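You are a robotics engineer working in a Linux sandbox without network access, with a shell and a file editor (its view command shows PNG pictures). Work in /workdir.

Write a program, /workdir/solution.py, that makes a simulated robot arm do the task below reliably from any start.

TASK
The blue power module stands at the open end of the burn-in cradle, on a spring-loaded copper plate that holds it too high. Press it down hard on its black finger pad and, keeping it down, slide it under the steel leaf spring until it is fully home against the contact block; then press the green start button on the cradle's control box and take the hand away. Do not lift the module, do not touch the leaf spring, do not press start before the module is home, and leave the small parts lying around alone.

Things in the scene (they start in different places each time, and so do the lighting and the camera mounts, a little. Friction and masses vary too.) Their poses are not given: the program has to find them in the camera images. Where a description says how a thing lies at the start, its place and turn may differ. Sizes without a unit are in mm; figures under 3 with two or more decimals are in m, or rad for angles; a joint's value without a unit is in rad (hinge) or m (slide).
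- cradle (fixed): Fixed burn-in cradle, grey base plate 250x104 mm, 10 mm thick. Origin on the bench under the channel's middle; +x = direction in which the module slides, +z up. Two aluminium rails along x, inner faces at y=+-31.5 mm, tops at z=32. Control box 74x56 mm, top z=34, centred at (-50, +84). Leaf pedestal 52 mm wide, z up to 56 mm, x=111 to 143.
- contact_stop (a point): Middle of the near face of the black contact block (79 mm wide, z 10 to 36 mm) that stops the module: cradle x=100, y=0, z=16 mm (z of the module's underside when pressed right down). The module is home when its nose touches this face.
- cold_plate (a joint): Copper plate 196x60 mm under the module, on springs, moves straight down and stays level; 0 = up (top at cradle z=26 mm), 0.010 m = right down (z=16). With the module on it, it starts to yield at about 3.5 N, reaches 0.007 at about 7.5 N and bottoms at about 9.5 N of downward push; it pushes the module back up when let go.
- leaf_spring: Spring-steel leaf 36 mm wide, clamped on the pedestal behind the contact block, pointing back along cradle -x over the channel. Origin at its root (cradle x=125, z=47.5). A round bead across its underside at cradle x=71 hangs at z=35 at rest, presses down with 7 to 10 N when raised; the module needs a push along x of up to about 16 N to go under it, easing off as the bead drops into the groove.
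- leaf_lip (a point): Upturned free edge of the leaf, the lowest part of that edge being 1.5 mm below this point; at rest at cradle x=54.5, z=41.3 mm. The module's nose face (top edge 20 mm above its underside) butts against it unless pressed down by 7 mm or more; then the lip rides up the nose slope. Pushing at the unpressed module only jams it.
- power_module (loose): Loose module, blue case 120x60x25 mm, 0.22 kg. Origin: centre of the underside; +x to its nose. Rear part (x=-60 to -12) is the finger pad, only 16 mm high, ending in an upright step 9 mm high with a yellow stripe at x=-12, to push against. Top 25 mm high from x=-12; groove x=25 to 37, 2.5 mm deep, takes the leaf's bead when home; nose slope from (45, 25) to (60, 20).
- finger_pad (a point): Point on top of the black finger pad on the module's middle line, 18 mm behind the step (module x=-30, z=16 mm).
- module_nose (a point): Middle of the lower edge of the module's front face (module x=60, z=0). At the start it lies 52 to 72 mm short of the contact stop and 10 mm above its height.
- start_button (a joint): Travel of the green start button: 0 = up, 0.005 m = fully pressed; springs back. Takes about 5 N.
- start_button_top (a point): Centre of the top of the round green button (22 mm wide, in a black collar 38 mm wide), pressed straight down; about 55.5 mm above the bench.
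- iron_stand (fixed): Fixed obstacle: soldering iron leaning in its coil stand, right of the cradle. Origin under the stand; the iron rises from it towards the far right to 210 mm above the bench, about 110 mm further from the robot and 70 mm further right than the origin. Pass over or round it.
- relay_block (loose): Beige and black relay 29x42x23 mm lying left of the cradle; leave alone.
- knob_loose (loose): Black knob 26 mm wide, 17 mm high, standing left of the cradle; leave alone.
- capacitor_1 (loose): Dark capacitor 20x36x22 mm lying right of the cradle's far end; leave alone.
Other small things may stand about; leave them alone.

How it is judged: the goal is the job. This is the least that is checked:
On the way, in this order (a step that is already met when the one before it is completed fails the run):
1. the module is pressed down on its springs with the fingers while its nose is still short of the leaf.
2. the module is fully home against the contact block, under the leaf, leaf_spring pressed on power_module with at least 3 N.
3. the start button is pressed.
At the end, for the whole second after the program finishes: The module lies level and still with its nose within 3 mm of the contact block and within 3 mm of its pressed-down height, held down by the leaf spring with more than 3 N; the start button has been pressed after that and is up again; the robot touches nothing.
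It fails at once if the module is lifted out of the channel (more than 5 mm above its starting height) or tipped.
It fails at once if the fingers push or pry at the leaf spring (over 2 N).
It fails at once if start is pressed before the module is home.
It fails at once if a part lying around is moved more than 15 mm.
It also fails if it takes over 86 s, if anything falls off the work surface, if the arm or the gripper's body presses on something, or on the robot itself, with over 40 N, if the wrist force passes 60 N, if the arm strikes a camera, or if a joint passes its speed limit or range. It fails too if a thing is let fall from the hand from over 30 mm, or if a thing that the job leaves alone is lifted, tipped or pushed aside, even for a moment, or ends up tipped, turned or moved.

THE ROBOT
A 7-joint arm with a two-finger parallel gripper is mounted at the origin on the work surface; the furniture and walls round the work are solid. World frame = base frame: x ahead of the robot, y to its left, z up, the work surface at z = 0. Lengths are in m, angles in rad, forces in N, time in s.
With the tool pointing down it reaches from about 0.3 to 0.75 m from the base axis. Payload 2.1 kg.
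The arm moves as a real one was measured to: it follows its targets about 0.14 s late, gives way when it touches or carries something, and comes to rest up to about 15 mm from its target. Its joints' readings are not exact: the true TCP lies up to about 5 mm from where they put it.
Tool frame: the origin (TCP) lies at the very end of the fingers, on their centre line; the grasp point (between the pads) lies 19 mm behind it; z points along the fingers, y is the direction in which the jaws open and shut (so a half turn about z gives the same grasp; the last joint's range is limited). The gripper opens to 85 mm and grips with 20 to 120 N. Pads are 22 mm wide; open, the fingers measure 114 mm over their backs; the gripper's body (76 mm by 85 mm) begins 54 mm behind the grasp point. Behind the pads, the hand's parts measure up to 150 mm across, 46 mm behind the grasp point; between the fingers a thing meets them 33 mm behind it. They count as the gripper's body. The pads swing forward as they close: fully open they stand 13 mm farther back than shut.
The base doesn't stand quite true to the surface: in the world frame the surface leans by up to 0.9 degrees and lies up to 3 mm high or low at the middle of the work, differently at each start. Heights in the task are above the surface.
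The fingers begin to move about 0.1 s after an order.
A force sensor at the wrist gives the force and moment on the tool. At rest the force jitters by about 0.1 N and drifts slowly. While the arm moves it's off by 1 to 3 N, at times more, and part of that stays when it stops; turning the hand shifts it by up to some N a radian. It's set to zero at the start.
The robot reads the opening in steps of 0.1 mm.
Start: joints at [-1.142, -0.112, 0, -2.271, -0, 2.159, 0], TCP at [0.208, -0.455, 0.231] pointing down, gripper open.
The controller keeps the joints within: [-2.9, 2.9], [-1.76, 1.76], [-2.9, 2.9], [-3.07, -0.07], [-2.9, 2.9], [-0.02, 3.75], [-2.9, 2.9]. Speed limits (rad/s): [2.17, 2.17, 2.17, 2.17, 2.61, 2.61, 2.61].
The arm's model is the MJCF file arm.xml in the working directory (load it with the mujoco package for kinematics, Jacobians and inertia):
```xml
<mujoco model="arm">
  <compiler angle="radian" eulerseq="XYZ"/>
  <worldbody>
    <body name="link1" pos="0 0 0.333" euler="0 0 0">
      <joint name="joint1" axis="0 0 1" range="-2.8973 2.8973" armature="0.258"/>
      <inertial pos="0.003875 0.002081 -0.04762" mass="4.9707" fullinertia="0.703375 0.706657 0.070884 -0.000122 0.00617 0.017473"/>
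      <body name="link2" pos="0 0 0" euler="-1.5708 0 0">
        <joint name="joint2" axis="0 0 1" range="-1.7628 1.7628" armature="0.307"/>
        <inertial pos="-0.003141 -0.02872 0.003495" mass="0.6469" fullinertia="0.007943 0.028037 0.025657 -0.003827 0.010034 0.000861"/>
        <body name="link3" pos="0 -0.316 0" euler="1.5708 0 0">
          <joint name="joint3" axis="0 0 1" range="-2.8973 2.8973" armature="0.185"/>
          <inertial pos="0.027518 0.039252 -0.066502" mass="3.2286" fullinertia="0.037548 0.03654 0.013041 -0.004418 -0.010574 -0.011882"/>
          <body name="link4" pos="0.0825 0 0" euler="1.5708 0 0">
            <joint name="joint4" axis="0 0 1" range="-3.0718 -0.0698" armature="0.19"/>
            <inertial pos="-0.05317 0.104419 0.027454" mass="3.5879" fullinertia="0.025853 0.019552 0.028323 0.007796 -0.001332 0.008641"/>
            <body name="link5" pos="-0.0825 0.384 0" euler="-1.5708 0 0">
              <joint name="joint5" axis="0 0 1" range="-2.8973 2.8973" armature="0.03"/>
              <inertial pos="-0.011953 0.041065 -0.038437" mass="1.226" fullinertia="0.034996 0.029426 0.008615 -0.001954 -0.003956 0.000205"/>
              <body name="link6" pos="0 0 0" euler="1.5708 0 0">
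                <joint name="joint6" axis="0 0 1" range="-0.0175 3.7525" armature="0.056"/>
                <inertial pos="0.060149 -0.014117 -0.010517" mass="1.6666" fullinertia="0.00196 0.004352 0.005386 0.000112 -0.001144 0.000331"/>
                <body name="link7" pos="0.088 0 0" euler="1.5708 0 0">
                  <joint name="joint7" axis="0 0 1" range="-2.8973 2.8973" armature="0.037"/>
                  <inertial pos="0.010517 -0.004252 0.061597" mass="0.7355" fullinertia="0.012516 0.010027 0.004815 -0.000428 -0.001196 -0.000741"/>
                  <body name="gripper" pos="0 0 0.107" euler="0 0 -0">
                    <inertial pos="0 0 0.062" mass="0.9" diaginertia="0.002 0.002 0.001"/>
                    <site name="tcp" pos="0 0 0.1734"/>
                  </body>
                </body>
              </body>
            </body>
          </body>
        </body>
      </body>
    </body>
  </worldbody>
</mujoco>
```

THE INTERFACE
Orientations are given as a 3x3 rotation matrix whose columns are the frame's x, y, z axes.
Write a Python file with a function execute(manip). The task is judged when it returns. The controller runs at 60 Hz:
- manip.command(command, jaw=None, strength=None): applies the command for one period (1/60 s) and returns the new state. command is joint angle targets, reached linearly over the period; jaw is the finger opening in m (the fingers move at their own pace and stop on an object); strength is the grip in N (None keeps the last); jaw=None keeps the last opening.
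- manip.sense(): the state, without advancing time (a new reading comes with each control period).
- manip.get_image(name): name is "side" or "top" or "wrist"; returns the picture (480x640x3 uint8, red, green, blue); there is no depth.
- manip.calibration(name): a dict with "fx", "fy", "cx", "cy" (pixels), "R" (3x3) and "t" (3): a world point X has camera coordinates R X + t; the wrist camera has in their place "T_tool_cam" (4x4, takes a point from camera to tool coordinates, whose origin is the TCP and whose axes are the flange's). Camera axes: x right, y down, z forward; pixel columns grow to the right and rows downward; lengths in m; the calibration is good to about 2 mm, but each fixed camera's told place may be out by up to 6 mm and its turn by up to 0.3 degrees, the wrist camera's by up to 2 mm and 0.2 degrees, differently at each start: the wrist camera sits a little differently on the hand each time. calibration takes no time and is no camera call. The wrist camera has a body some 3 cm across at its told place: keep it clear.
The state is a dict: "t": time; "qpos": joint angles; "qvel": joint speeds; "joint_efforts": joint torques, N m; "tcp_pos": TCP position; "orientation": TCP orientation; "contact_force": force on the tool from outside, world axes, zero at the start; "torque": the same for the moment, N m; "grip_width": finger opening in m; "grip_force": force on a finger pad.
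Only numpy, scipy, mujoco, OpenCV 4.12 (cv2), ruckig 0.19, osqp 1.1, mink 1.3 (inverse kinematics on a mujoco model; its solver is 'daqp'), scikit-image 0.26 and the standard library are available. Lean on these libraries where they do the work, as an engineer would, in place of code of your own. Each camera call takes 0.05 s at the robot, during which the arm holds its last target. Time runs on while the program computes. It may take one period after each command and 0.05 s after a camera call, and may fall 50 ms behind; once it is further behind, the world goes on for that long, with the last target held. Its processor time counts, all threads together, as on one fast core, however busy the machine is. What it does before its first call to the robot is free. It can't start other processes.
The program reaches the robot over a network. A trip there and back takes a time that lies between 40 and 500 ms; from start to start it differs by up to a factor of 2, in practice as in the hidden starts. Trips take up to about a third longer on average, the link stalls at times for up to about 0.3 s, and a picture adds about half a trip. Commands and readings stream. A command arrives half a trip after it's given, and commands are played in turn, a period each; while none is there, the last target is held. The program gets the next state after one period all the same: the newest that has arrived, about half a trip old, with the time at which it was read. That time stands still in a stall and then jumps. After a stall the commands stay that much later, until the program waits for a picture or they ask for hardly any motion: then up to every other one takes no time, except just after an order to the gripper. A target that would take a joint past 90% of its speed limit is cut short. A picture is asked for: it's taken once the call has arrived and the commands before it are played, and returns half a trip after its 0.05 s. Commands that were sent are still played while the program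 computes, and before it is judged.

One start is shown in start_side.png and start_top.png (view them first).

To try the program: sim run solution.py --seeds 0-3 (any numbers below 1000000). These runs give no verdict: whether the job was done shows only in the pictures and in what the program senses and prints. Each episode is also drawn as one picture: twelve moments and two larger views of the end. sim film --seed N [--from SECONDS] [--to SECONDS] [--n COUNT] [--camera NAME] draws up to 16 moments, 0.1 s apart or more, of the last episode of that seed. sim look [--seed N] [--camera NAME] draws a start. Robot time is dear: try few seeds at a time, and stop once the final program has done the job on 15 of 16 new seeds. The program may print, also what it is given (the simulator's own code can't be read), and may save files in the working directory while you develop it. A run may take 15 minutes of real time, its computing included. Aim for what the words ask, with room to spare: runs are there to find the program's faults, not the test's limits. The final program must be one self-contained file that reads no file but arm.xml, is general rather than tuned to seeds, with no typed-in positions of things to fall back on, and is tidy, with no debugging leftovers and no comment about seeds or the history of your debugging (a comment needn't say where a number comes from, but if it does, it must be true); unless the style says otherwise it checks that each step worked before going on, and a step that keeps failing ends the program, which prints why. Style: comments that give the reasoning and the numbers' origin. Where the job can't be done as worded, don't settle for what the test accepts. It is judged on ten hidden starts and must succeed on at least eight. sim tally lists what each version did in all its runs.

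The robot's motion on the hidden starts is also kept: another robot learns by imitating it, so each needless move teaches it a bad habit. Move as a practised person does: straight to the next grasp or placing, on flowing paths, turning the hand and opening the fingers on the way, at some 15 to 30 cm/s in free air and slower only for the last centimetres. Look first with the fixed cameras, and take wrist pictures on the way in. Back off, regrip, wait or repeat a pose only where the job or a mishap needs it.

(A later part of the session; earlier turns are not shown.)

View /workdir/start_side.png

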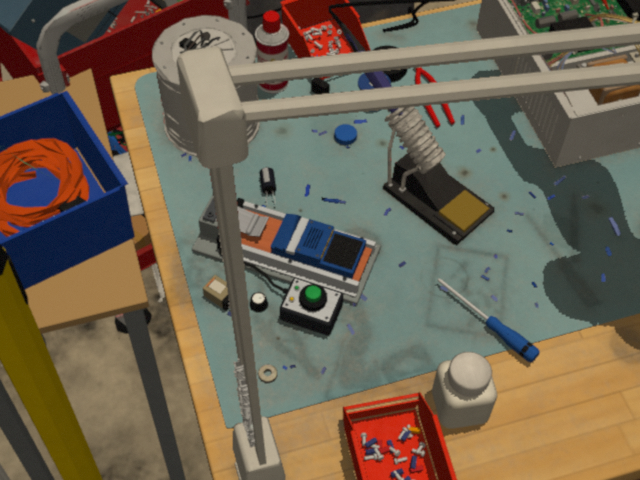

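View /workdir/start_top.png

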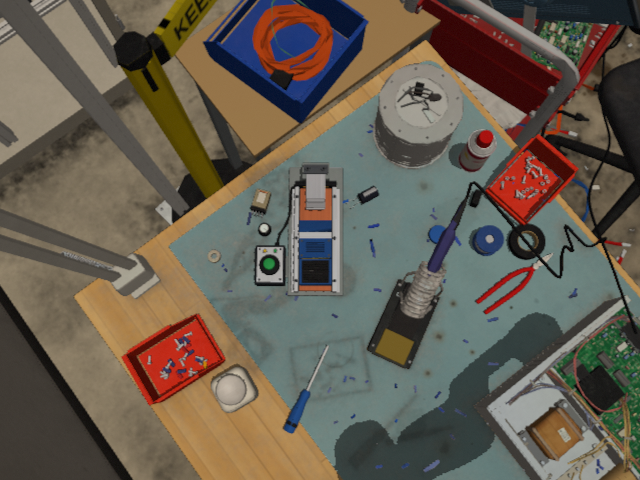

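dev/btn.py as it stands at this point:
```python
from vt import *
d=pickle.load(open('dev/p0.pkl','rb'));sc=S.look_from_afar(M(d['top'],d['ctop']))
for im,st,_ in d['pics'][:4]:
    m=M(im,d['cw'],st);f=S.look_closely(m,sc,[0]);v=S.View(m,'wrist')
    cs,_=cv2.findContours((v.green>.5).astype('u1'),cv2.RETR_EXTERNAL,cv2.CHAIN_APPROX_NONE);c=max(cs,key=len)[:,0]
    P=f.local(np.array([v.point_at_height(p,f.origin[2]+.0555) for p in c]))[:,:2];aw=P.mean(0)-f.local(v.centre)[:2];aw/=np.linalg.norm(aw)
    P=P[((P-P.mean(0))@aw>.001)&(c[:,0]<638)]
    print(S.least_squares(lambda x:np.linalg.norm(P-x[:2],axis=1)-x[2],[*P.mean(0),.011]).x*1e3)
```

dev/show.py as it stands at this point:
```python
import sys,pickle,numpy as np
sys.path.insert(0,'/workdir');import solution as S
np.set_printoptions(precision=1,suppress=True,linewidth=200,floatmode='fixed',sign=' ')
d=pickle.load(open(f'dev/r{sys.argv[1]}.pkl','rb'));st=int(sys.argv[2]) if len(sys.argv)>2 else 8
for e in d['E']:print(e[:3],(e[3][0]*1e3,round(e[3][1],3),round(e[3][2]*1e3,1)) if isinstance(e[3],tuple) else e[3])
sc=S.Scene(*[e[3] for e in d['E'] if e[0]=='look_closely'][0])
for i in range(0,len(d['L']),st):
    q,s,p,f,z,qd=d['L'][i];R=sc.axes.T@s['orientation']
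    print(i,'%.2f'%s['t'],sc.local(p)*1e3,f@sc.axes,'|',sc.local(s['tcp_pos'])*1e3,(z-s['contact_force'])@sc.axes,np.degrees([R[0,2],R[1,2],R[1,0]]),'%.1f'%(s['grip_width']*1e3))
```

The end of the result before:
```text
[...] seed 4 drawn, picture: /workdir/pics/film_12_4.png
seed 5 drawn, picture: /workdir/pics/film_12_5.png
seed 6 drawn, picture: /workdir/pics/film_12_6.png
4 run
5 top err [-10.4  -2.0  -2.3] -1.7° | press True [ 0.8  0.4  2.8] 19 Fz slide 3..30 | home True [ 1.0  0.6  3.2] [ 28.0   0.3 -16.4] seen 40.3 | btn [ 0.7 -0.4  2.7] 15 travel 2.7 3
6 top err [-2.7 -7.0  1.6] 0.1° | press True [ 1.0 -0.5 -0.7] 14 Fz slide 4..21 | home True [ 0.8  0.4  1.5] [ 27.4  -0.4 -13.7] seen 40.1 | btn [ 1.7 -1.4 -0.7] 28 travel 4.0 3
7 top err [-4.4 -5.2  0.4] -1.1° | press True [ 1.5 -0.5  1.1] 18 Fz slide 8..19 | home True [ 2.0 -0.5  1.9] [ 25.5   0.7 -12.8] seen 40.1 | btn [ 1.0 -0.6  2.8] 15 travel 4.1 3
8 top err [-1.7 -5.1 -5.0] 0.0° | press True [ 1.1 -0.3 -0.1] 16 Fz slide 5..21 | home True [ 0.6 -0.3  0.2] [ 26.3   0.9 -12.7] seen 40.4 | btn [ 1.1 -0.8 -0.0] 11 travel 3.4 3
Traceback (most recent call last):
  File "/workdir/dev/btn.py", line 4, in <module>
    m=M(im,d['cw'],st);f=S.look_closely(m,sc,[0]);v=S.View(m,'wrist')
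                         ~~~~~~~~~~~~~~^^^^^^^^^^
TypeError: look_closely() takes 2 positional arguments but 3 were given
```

```bash
cd /workdir; sed -i 's/,sc,\[0\])/,sc)/' dev/btn.py; python dev/btn.py; python dev/show.py 6 3 | awk '($1>=245&&$1<=480)||($1>=570&&$1<700)'
```

```bash
cd /workdir; sim film --seed 3 --from 4.5 --to 13.5 --n 16 --camera wrist
```

```text
[-52.4  83.4  10.5]
[-52.5  83.2  10.5]
[-51.9  83.2  10.5]
[-52.9  83.6  10.7]
246 5.22 [-60.2  -0.0  39.3] [ 0.0  0.0 -4.0] | [-59.5  -0.6  49.7] [ 0.2  0.9  1.4] [-0.1 -0.0  0.1] 0.0
249 5.30 [-60.2  -0.0  38.3] [ 0.0  0.0 -5.5] | [-59.4  -0.6  46.4] [-0.2  0.2  1.0] [-0.1 -0.0  0.1] 0.0
252 5.35 [-60.2  -0.0  37.3] [ 0.0  0.0 -7.0] | [-59.2  -0.5  45.8] [-0.4  0.0  0.1] [-0.1 -0.0  0.1] 0.0
255 5.40 [-60.2  -0.0  36.3] [ 0.0  0.0 -8.5] | [-59.1  -0.5  45.3] [-0.1  0.1 -0.2] [-0.0 -0.0  0.1] 0.0
258 5.47 [-60.2  -0.0  35.3] [  0.0   0.0 -10.0] | [-58.9  -0.5  44.5] [ 0.0  0.0  0.0] [ 0.0  0.0  0.1] 0.0
261 5.52 [-60.2  -0.0  34.3] [  0.0   0.0 -11.5] | [-58.9  -0.4  43.7] [ 0.0 -0.0  0.0] [ 0.0  0.0  0.1] 0.0
264 5.57 [-60.2  -0.0  33.3] [  0.0   0.0 -13.0] | [-58.9  -0.5  42.8] [-0.4  0.2 -0.0] [ 0.0  0.0  0.1] 0.0
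267 5.60 [-60.2  -0.0  32.4] [  0.0   0.0 -14.4] | [-59.0  -0.5  42.2] [-0.1  0.2  0.0] [ 0.0  0.0  0.1] 0.0
270 5.65 [-60.2  -0.0  32.0] [  0.0   0.0 -15.0] | [-59.0  -0.5  41.5] [ 0.8  0.3 -4.0] [ 0.0  0.0  0.1] 0.0
273 5.70 [-60.2  -0.0  32.0] [  0.0   0.0 -15.0] | [-59.1  -0.5  41.2] [ 0.9  0.1 -4.0] [-0.0  0.0  0.1] 0.0
276 5.77 [-60.2  -0.0  32.0] [  0.0   0.0 -15.0] | [-59.2  -0.5  40.8] [ 0.5  0.1 -4.9] [-0.0  0.0  0.1] 0.0
279 5.82 [-60.2  -0.0  32.0] [  0.0   0.0 -15.0] | [-59.2  -0.5  40.2] [-0.3  0.2 -5.1] [-0.0  0.0  0.1] 0.0
282 5.87 [-60.2  -0.0  32.0] [  0.0   0.0 -15.0] | [-59.2  -0.5  39.1] [-0.2 -0.5 -6.0] [-0.0  0.0  0.1] 0.0
285 5.90 [-60.2  -0.0  32.0] [  0.0   0.0 -15.0] | [-59.2  -0.5  38.1] [ 0.3 -0.6 -6.5] [-0.0  0.0  0.1] 0.0
288 5.95 [-60.2  -0.0  32.0] [  0.0   0.0 -15.0] | [-59.3  -0.5  36.4] [-0.9 -0.5 -7.5] [-0.0  0.0  0.1] 0.0
291 6.00 [-60.2  -0.0  32.0] [  0.0   0.0 -15.0] | [-59.3  -0.5  34.5] [-0.2 -0.6 -8.2] [ 0.0  0.0  0.1] 0.0
294 6.05 [-60.2  -0.0  32.0] [  0.0   0.0 -15.0] | [-59.3  -0.5  32.6] [ -0.9  -0.6 -10.0] [ 0.0  0.0  0.1] 0.0
297 6.08 [-60.2  -0.0  32.0] [  0.0   0.0 -15.0] | [-59.3  -0.5  31.6] [ -1.3  -0.7 -10.3] [ 0.0  0.0  0.1] 0.0
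300 6.12 [-60.2  -0.0  32.0] [  0.0   0.0 -15.0] | [-59.1  -0.4  31.2] [  5.8   1.6 -21.2] [ 0.1  0.0  0.1] 0.0
303 6.17 [-60.2  -0.0  32.0] [  0.0   0.0 -15.0] | [-59.2  -0.5  31.3] [  1.3   0.5 -14.5] [ 0.1  0.0  0.1] 0.0
306 6.22 [-60.1   0.0  32.0] [  0.0   0.0 -15.0] | [-59.2  -0.5  31.3] [  1.4   0.4 -14.2] [ 0.1  0.0  0.1] 0.0
309 6.28 [-59.4  -0.0  32.0] [  0.1   0.0 -15.0] | [-59.2  -0.5  31.3] [  1.2   0.5 -14.1] [ 0.1  0.0  0.1] 0.0
312 6.33 [-57.5  -0.0  32.0] [  1.3   0.0 -15.0] | [-59.2  -0.5  31.3] [  1.2   0.3 -14.4] [ 0.1  0.0  0.1] 0.0
315 6.37 [-54.8   0.0  32.0] [  4.0  -0.0 -15.0] | [-59.2  -0.5  31.3] [  1.3   0.4 -14.3] [ 0.1  0.0  0.1] 0.0
318 6.40 [-51.8  -0.0  32.0] [  6.5   0.0 -15.0] | [-59.2  -0.5  31.3] [  1.1   0.3 -14.4] [ 0.1  0.0  0.1] 0.0
321 6.45 [-48.8   0.0  32.0] [  7.0  -0.0 -15.0] | [-59.2  -0.5  31.3] [  1.4   0.3 -14.5] [ 0.1  0.0  0.1] 0.0
324 6.50 [-45.8  -0.0  32.0] [  7.0  -0.0 -15.0] | [-59.2  -0.5  31.3] [  1.2   0.1 -14.3] [ 0.1  0.0  0.1] 0.0
327 6.62 [-42.8  -0.0  32.0] [  7.0  -0.0 -15.0] | [-59.2  -0.5  31.3] [  1.4   0.3 -14.2] [ 0.1  0.0  0.1] 0.0
330 6.67 [-39.8   0.0  32.0] [  7.0  -0.0 -15.0] | [-59.2  -0.5  31.3] [  1.3   0.4 -14.4] [ 0.1  0.0  0.1] 0.0
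333 6.72 [-36.8  -0.0  32.0] [  7.0  -0.0 -15.0] | [-59.2  -0.5  31.3] [  1.3   0.3 -14.3] [ 0.1  0.0  0.1] 0.0
336 6.77 [-33.8  -0.0  32.0] [  7.0  -0.0 -15.0] | [-59.2  -0.5  31.3] [  1.8   0.2 -15.8] [ 0.0  0.0  0.1] 0.0
339 6.82 [-30.8   0.0  32.0] [  7.0  -0.0 -15.0] | [-59.0  -0.5  31.3] [  5.5   0.5 -18.0] [-0.1 -0.0  0.1] 0.0
342 6.86 [-27.8  -0.0  32.0] [  7.0  -0.0 -15.0] | [-58.8  -0.5  31.4] [  8.5  -0.2 -17.6] [-0.4 -0.1  0.0] 0.0
345 6.91 [-24.8  -0.0  32.0] [  7.0  -0.0 -15.0] | [-57.9  -0.3  31.6] [  6.7   0.8 -11.7] [-0.7 -0.2  0.1] 0.0
348 6.96 [-21.8   0.0  32.0] [  7.0  -0.0 -15.0] | [-54.8  -0.0  31.6] [  7.5  -0.1 -13.8] [-0.6 -0.1  0.0] 0.0
351 7.00 [-18.8  -0.0  32.0] [  7.0  -0.0 -15.0] | [-51.4   0.1  31.7] [  6.3   0.5 -13.4] [-0.4 -0.1  0.0] 0.0
354 7.03 [-15.8  -0.0  32.0] [  7.0  -0.0 -15.0] | [-48.5   0.2  31.7] [  6.3   0.9 -12.8] [-0.3 -0.1  0.0] 0.0
357 7.08 [-12.8  -0.0  32.0] [  7.0  -0.0 -15.0] | [-44.3   0.3  31.8] [  6.7   0.3 -14.8] [-0.2 -0.0  0.0] 0.0
360 7.13 [-9.8  0.0 32.0] [  7.0  -0.0 -15.0] | [-40.3   0.3  31.8] [  6.5   0.1 -14.0] [-0.1 -0.0 -0.0] 0.0
363 7.19 [-6.9 -0.0 32.0] [  7.0  -0.0 -15.0] | [-36.1   0.2  31.9] [  6.7   0.5 -13.3] [-0.0  0.0 -0.0] 0.0
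366 7.24 [-4.8  0.0 32.0] [  7.0  -0.0 -15.0] | [-32.7   0.2  32.0] [  6.9   0.2 -15.1] [ 0.0  0.0 -0.0] 0.0
369 7.29 [-3.5  0.0 32.0] [  7.0  -0.0 -15.0] | [-29.5   0.2  32.0] [  7.7   0.7 -14.8] [ 0.0  0.0 -0.0] 0.0
372 7.32 [-2.4 -0.0 32.0] [  7.5   0.0 -14.9] | [-28.0   0.2  32.1] [  8.0   0.5 -15.6] [ 0.0  0.0 -0.0] 0.0
375 7.42 [-1.4  0.0 32.0] [  8.5   0.0 -14.8] | [-22.2   0.2  32.2] [ 11.1  -0.5 -19.4] [-0.0  0.0 -0.0] -0.0
378 7.47 [-0.4 -0.0 32.0] [  9.4  -0.0 -14.6] | [-21.8   0.2  32.3] [  8.2  -0.7 -11.6] [-0.4 -0.1  0.0] -0.0
381 7.50 [ 0.6 -0.0 32.0] [ 10.4  -0.0 -14.5] | [-20.4   0.3  32.3] [  6.4   0.5 -11.7] [-0.5 -0.1  0.0] -0.0
384 7.55 [  1.6   0.0  32.0] [ 11.3   0.0 -14.3] | [-19.4   0.2  32.3] [ 11.6  -0.4 -14.9] [-0.7 -0.2  0.0] -0.0
387 7.60 [ 2.6 -0.0 32.0] [ 12.3   0.0 -14.2] | [-16.9   0.5  32.4] [ 15.6  -0.1 -20.7] [-0.7 -0.2  0.0] -0.0
390 7.66 [  3.6   0.0  32.0] [ 13.2  -0.0 -14.0] | [-16.8   0.4  32.5] [ 12.1  -0.6 -12.0] [-1.2 -0.3  0.1] -0.0
393 7.71 [ 4.6 -0.0 32.0] [ 14.2   0.0 -13.9] | [-16.7   0.4  32.5] [ 13.1  -0.7 -15.4] [-1.5 -0.3  0.1] -0.0
396 7.76 [  5.6   0.0  32.0] [ 15.1   0.0 -13.7] | [-16.7   0.4  32.5] [ 14.5  -0.5 -19.7] [-1.6 -0.4  0.1] 0.0
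399 7.81 [ 6.6 -0.0 32.0] [ 16.1   0.0 -13.6] | [-16.7   0.4  32.5] [ 14.8  -0.2 -18.2] [-1.6 -0.4  0.1] -0.0
402 7.86 [  7.6   0.0  32.0] [ 17.0  -0.0 -13.4] | [-16.6   0.4  32.6] [ 16.0  -0.0 -17.9] [-1.6 -0.4  0.1] 0.0
405 7.91 [ 8.6 -0.0 32.0] [ 18.0   0.0 -13.3] | [-16.5   0.4  32.6] [ 17.5   0.3 -18.7] [-1.7 -0.4  0.1] 0.0
408 7.97 [  9.6   0.0  32.0] [ 18.9   0.0 -13.1] | [-16.1   0.5  32.6] [ 17.4   0.6 -17.2] [-1.8 -0.4  0.1] 0.0
411 8.02 [10.6 -0.0 32.0] [ 19.9   0.0 -13.0] | [-15.0   0.5  32.7] [ 18.1   0.7 -16.9] [-1.7 -0.4  0.0] 0.0
414 8.07 [11.6 -0.0 32.0] [ 20.8   0.0 -12.8] | [-13.3   0.5  32.7] [ 21.0  -0.5 -19.9] [-1.6 -0.4 -0.0] -0.0
417 8.12 [ 12.6   0.0  32.0] [ 21.8   0.0 -12.7] | [-12.5   0.6  32.8] [ 19.1   1.3 -14.4] [-1.7 -0.4 -0.0] 0.0
420 8.17 [ 13.6   0.0  32.0] [ 22.7   0.0 -12.5] | [-11.6   0.6  32.8] [ 21.4   0.7 -16.5] [-1.8 -0.4 -0.0] 0.0
423 8.22 [ 14.6   0.0  32.0] [ 23.7   0.0 -12.4] | [-10.4   0.7  32.8] [ 23.1   0.6 -18.2] [-1.7 -0.4 -0.1] 0.0
426 8.27 [ 15.6   0.0  32.0] [ 24.6   0.0 -12.2] | [-8.9  0.7 32.9] [ 22.2   0.4 -16.2] [-1.6 -0.4 -0.1] 0.0
429 8.28 [ 16.5   0.0  32.0] [ 25.5   0.0 -12.1] | [-8.3  0.7 32.9] [ 22.4   0.2 -16.9] [-1.6 -0.4 -0.1] 0.0
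432 8.33 [ 17.0   0.0  32.0] [ 26.0   0.0 -12.0] | [-6.4  0.7 33.0] [ 22.0   0.7 -15.4] [-1.5 -0.4 -0.2] 0.0
435 8.38 [ 17.0   0.0  32.0] [ 26.0   0.0 -12.0] | [-4.4  0.7 33.0] [ 22.9   1.1 -15.8] [-1.4 -0.3 -0.2] 0.0
438 8.47 [ 17.0   0.0  32.0] [ 26.0   0.0 -12.0] | [-0.7  0.7 33.1] [ 22.8   0.7 -14.6] [-1.2 -0.3 -0.3] -0.0
441 8.52 [ 17.0   0.0  32.0] [ 26.0   0.0 -12.0] | [  2.0   0.8  33.1] [16.3  0.7 -7.2] [-1.1 -0.2 -0.3] -0.0
444 8.57 [ 17.0   0.0  32.0] [ 26.0   0.0 -12.0] | [  6.0   0.7  33.1] [ 19.4   0.5 -12.7] [-0.8 -0.2 -0.3] -0.0
447 8.59 [ 17.0   0.0  32.0] [ 26.0   0.0 -12.0] | [  8.2   0.7  33.2] [16.1  0.6 -7.2] [-0.7 -0.2 -0.3] -0.0
450 8.62 [ 17.0   0.0  32.0] [ 26.0   0.0 -12.0] | [ 11.3   0.7  33.3] [ 8.5 -0.0 -0.6] [-0.4 -0.1 -0.4] -0.0
453 8.67 [ 17.0   0.0  32.0] [ 26.0   0.0 -12.0] | [ 18.1   0.4  33.0] [ 48.6  -3.2 -62.6] [ 0.2  0.0 -0.4] 0.0
456 8.72 [ 17.0   0.0  32.0] [ 26.0   0.0 -12.0] | [ 17.8   0.4  33.4] [ 27.6  -0.4 -16.4] [-0.2 -0.1 -0.4] -0.0
459 8.78 [ 17.0   0.0  32.0] [ 25.8   0.0 -11.9] | [ 17.8   0.4  33.5] [ 27.6  -0.9 -14.0] [-0.3 -0.1 -0.4] -0.0
462 8.82 [ 17.1   0.1  32.2] [ 22.7   0.0 -11.2] | [ 17.8   0.4  33.5] [ 27.7  -0.6 -13.8] [-0.3 -0.1 -0.4] -0.0
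465 8.88 [ 17.3   0.1  32.5] [ 17.3   0.0 -10.0] | [ 17.8   0.4  33.5] [ 27.5  -0.3 -13.8] [-0.3 -0.1 -0.4] -0.0
468 8.93 [ 17.5   0.2  32.8] [10.8  0.0 -8.5] | [ 17.8   0.4  33.5] [ 27.4  -0.5 -13.9] [-0.3 -0.1 -0.4] -0.0
471 8.98 [ 17.7   0.3  33.2] [ 4.9 -0.0 -7.1] | [ 17.8   0.4  33.5] [ 27.3  -0.4 -13.8] [-0.3 -0.1 -0.4] -0.0
474 9.03 [ 17.8   0.4  33.4] [ 0.9  0.0 -6.2] | [ 17.8   0.4  33.5] [ 27.4  -0.6 -13.5] [-0.3 -0.1 -0.4] -0.0
477 9.08 [ 17.8   0.4  33.5] [ 0.0  0.0 -6.0] | [ 17.8   0.4  33.5] [ 27.3  -0.6 -13.7] [-0.3 -0.1 -0.4] -0.0
480 9.13 [ 17.8   0.4  33.7] [ 0.0  0.0 -5.9] | [ 17.8   0.4  33.5] [ 27.3  -0.5 -13.5] [-0.3 -0.1 -0.4] -0.0
570 11.42 [-52.1  84.6  63.0] [ 0.0  0.0  0.0] | [-51.1  83.0  99.2] [-0.0  0.1  0.1] [-0.1 -0.0 -0.1] 0.0
573 11.50 [-52.1  84.6  61.1] [ 0.0  0.0  0.0] | [-51.0  83.0  98.4] [ 0.2 -0.2 -0.7] [-0.1 -0.0 -0.1] 0.0
576 11.55 [-52.1  84.6  60.0] [ 0.0  0.0  0.0] | [-50.9  83.1  96.2] [ 0.1 -0.2 -1.6] [-0.1 -0.0 -0.1] 0.0
579 11.60 [-52.1  84.6  59.0] [ 0.0  0.0  0.0] | [-50.8  83.1  92.1] [-0.1  0.1 -0.9] [-0.0 -0.0 -0.1] 0.0
582 11.65 [-52.1  84.6  58.0] [ 0.0  0.0  0.0] | [-50.9  83.1  86.4] [-0.7  0.8 -0.1] [-0.0 -0.0 -0.1] 0.0
585 11.70 [-52.1  84.6  57.0] [ 0.0  0.0  0.0] | [-51.0  83.0  80.0] [ 0.1 -0.3 -0.4] [-0.1 -0.0 -0.1] 0.0
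588 11.75 [-52.1  84.6  56.0] [ 0.0  0.0  0.0] | [-51.1  82.9  73.6] [-0.4 -0.2  1.2] [-0.1 -0.0 -0.1] 0.0
591 11.79 [-52.1  84.6  55.0] [ 0.0  0.0 -2.0] | [-51.1  82.9  68.8] [ 1.1 -0.3  1.1] [-0.1 -0.1 -0.1] 0.0
594 11.84 [-52.1  84.6  54.0] [ 0.0  0.0 -4.2] | [-51.0  82.9  64.2] [-0.0 -0.6  2.0] [-0.1 -0.1 -0.1] 0.0
597 11.89 [-52.1  84.6  53.0] [ 0.0  0.0 -6.4] | [-51.0  83.0  61.3] [-0.7 -0.2  1.0] [-0.1 -0.1 -0.1] 0.0
600 11.94 [-52.1  84.6  52.0] [ 0.0  0.0 -8.6] | [-50.9  83.0  59.8] [-0.1 -0.5  0.6] [-0.1 -0.0 -0.1] 0.0
603 11.97 [-52.1  84.6  51.1] [  0.0   0.0 -10.4] | [-50.8  83.0  59.4] [-0.0 -0.2  0.5] [-0.1 -0.0 -0.1] 0.0
606 12.02 [-52.1  84.6  50.9] [  0.0   0.0 -11.0] | [-50.7  83.1  58.9] [-0.1 -0.0  0.0] [-0.0 -0.0 -0.1] 0.0
609 12.07 [-52.1  84.6  50.9] [  0.0   0.0 -11.0] | [-50.6  83.1  58.4] [ 0.1  0.1  0.1] [-0.0 -0.0 -0.1] 0.0
612 12.11 [-52.1  84.6  50.9] [  0.0   0.0 -11.0] | [-50.5  83.2  57.8] [ 0.0 -0.1 -0.4] [-0.0 -0.0 -0.1] 0.0
615 12.16 [-52.1  84.6  50.9] [  0.0   0.0 -11.0] | [-50.5  83.2  57.0] [ 0.0  0.1  0.1] [-0.0 -0.0 -0.1] 0.0
618 12.21 [-52.1  84.6  50.9] [  0.0   0.0 -11.0] | [-50.5  83.2  56.1] [ 0.2 -0.2 -0.7] [-0.0 -0.0 -0.1] 0.0
621 12.29 [-52.1  84.6  50.9] [  0.0   0.0 -11.0] | [-50.5  83.2  54.2] [-0.2 -0.5 -3.1] [-0.0 -0.0 -0.1] 0.0
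624 12.34 [-52.1  84.6  50.9] [  0.0   0.0 -11.0] | [-50.6  83.1  52.7] [-0.6 -0.2 -3.8] [-0.0 -0.0 -0.1] 0.0
627 12.39 [-52.1  84.6  50.9] [  0.0   0.0 -11.0] | [-50.6  83.1  50.9] [-1.0 -1.3 -5.2] [-0.0 -0.0 -0.1] 0.0
630 12.42 [-52.1  84.6  50.9] [  0.0   0.0 -11.0] | [-50.4  83.2  50.2] [  5.7   1.7 -27.7] [ 0.0 -0.0 -0.1] 0.0
633 12.42 [-52.1  84.6  50.9] [  0.0   0.0 -11.0] | [-50.4  83.2  50.2] [  5.7   1.7 -27.7] [ 0.0 -0.0 -0.1] 0.0
636 12.47 [-52.1  84.6  50.9] [  0.0   0.0 -11.0] | [-50.4  83.2  50.6] [  3.2   1.1 -10.6] [-0.0 -0.0 -0.1] 0.0
639 12.52 [-52.1  84.6  50.9] [  0.0   0.0 -11.0] | [-50.5  83.2  50.6] [  1.8   0.4 -10.9] [-0.0 -0.0 -0.1] 0.0
642 12.57 [-52.1  84.6  51.4] [  0.0   0.0 -10.6] | [-50.5  83.2  50.6] [  1.6   0.2 -11.4] [-0.0 -0.0 -0.1] 0.0
645 12.62 [-52.1  84.6  52.9] [ 0.0  0.0 -5.6] | [-50.5  83.2  50.6] [  1.5   0.4 -11.4] [-0.0 -0.0 -0.1] 0.0
648 12.68 [-52.1  84.6  56.0] [ 0.0  0.0  0.0] | [-50.5  83.2  50.6] [  1.3   0.1 -11.3] [-0.0 -0.0 -0.1] 0.0
651 12.72 [-52.1  84.6  61.1] [ 0.0  0.0  0.0] | [-50.5  83.2  50.6] [  1.5   0.1 -11.3] [-0.0 -0.0 -0.1] 0.0
654 12.81 [-52.1  84.6  68.2] [ 0.0  0.0  0.0] | [-50.5  83.2  50.6] [  1.5   0.1 -11.4] [-0.0 -0.0 -0.1] 0.0
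657 12.86 [-52.1  84.6  76.9] [ 0.0  0.0  0.0] | [-50.5  83.2  50.6] [  1.4   0.2 -11.2] [-0.0 -0.0 -0.1] 0.0
660 12.90 [-52.1  84.6  86.4] [ 0.0  0.0  0.0] | [-50.5  83.2  50.6] [  1.4   0.1 -11.2] [-0.0 -0.0 -0.1] 0.0
663 12.95 [-52.1  84.6  96.2] [ 0.0  0.0  0.0] | [-50.5  83.2  50.6] [  1.4   0.1 -11.1] [-0.0 -0.0 -0.1] 0.0
666 13.00 [-52.1  84.6 105.7] [ 0.0  0.0  0.0] | [-50.5  83.2  50.6] [  1.4   0.1 -11.2] [-0.0 -0.0 -0.1] 0.0
669 13.05 [-52.1  84.6 114.2] [ 0.0  0.0  0.0] | [-50.6  83.1  50.8] [-1.2 -0.8 -5.1] [-0.0 -0.0 -0.1] 0.0
672 13.10 [-52.1  84.6 121.1] [ 0.0  0.0  0.0] | [-50.4  83.2  51.7] [-0.1 -0.4 -2.5] [ 0.0 -0.0 -0.1] 0.0
675 13.15 [-52.1  84.6 126.1] [ 0.0  0.0  0.0] | [-50.3  83.3  54.7] [ 0.1  0.2  0.1] [ 0.0  0.0 -0.1] 0.0
678 13.20 [-52.1  84.6 129.1] [ 0.0  0.0  0.0] | [-50.4  83.2  60.3] [ 0.5 -0.3  1.8] [ 0.0 -0.0 -0.1] 0.0
681 13.28 [-52.1  84.6 130.5] [ 0.0  0.0  0.0] | [-50.4  83.2  73.8] [ 0.7  1.4  0.4] [ 0.1  0.0 -0.1] 0.0
684 13.33 [-52.1  84.6 130.9] [ 0.0  0.0  0.0] | [-50.4  83.3  83.4] [ 0.9  0.7 -1.1] [ 0.1  0.1 -0.1] 0.0
687 13.38 [-52.1  84.6 130.9] [ 0.0  0.0  0.0] | [-50.3  83.3  91.7] [-1.1  1.1 -2.0] [ 0.2  0.1 -0.1] 0.0
690 13.41 [-52.1  84.6 130.9] [ 0.0  0.0  0.0] | [-50.3  83.3  98.3] [ 0.2  0.7 -0.7] [ 0.2  0.1 -0.1] 0.0
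693 13.46 [-52.1  84.6 130.9] [ 0.0  0.0  0.0] | [-50.3  83.3 107.7] [-1.0 -0.1 -0.9] [ 0.2  0.1 -0.1] 0.0
```

```text
picture: /workdir/pics/part_0_3.png
```

View /workdir/pics/part_0_3.png

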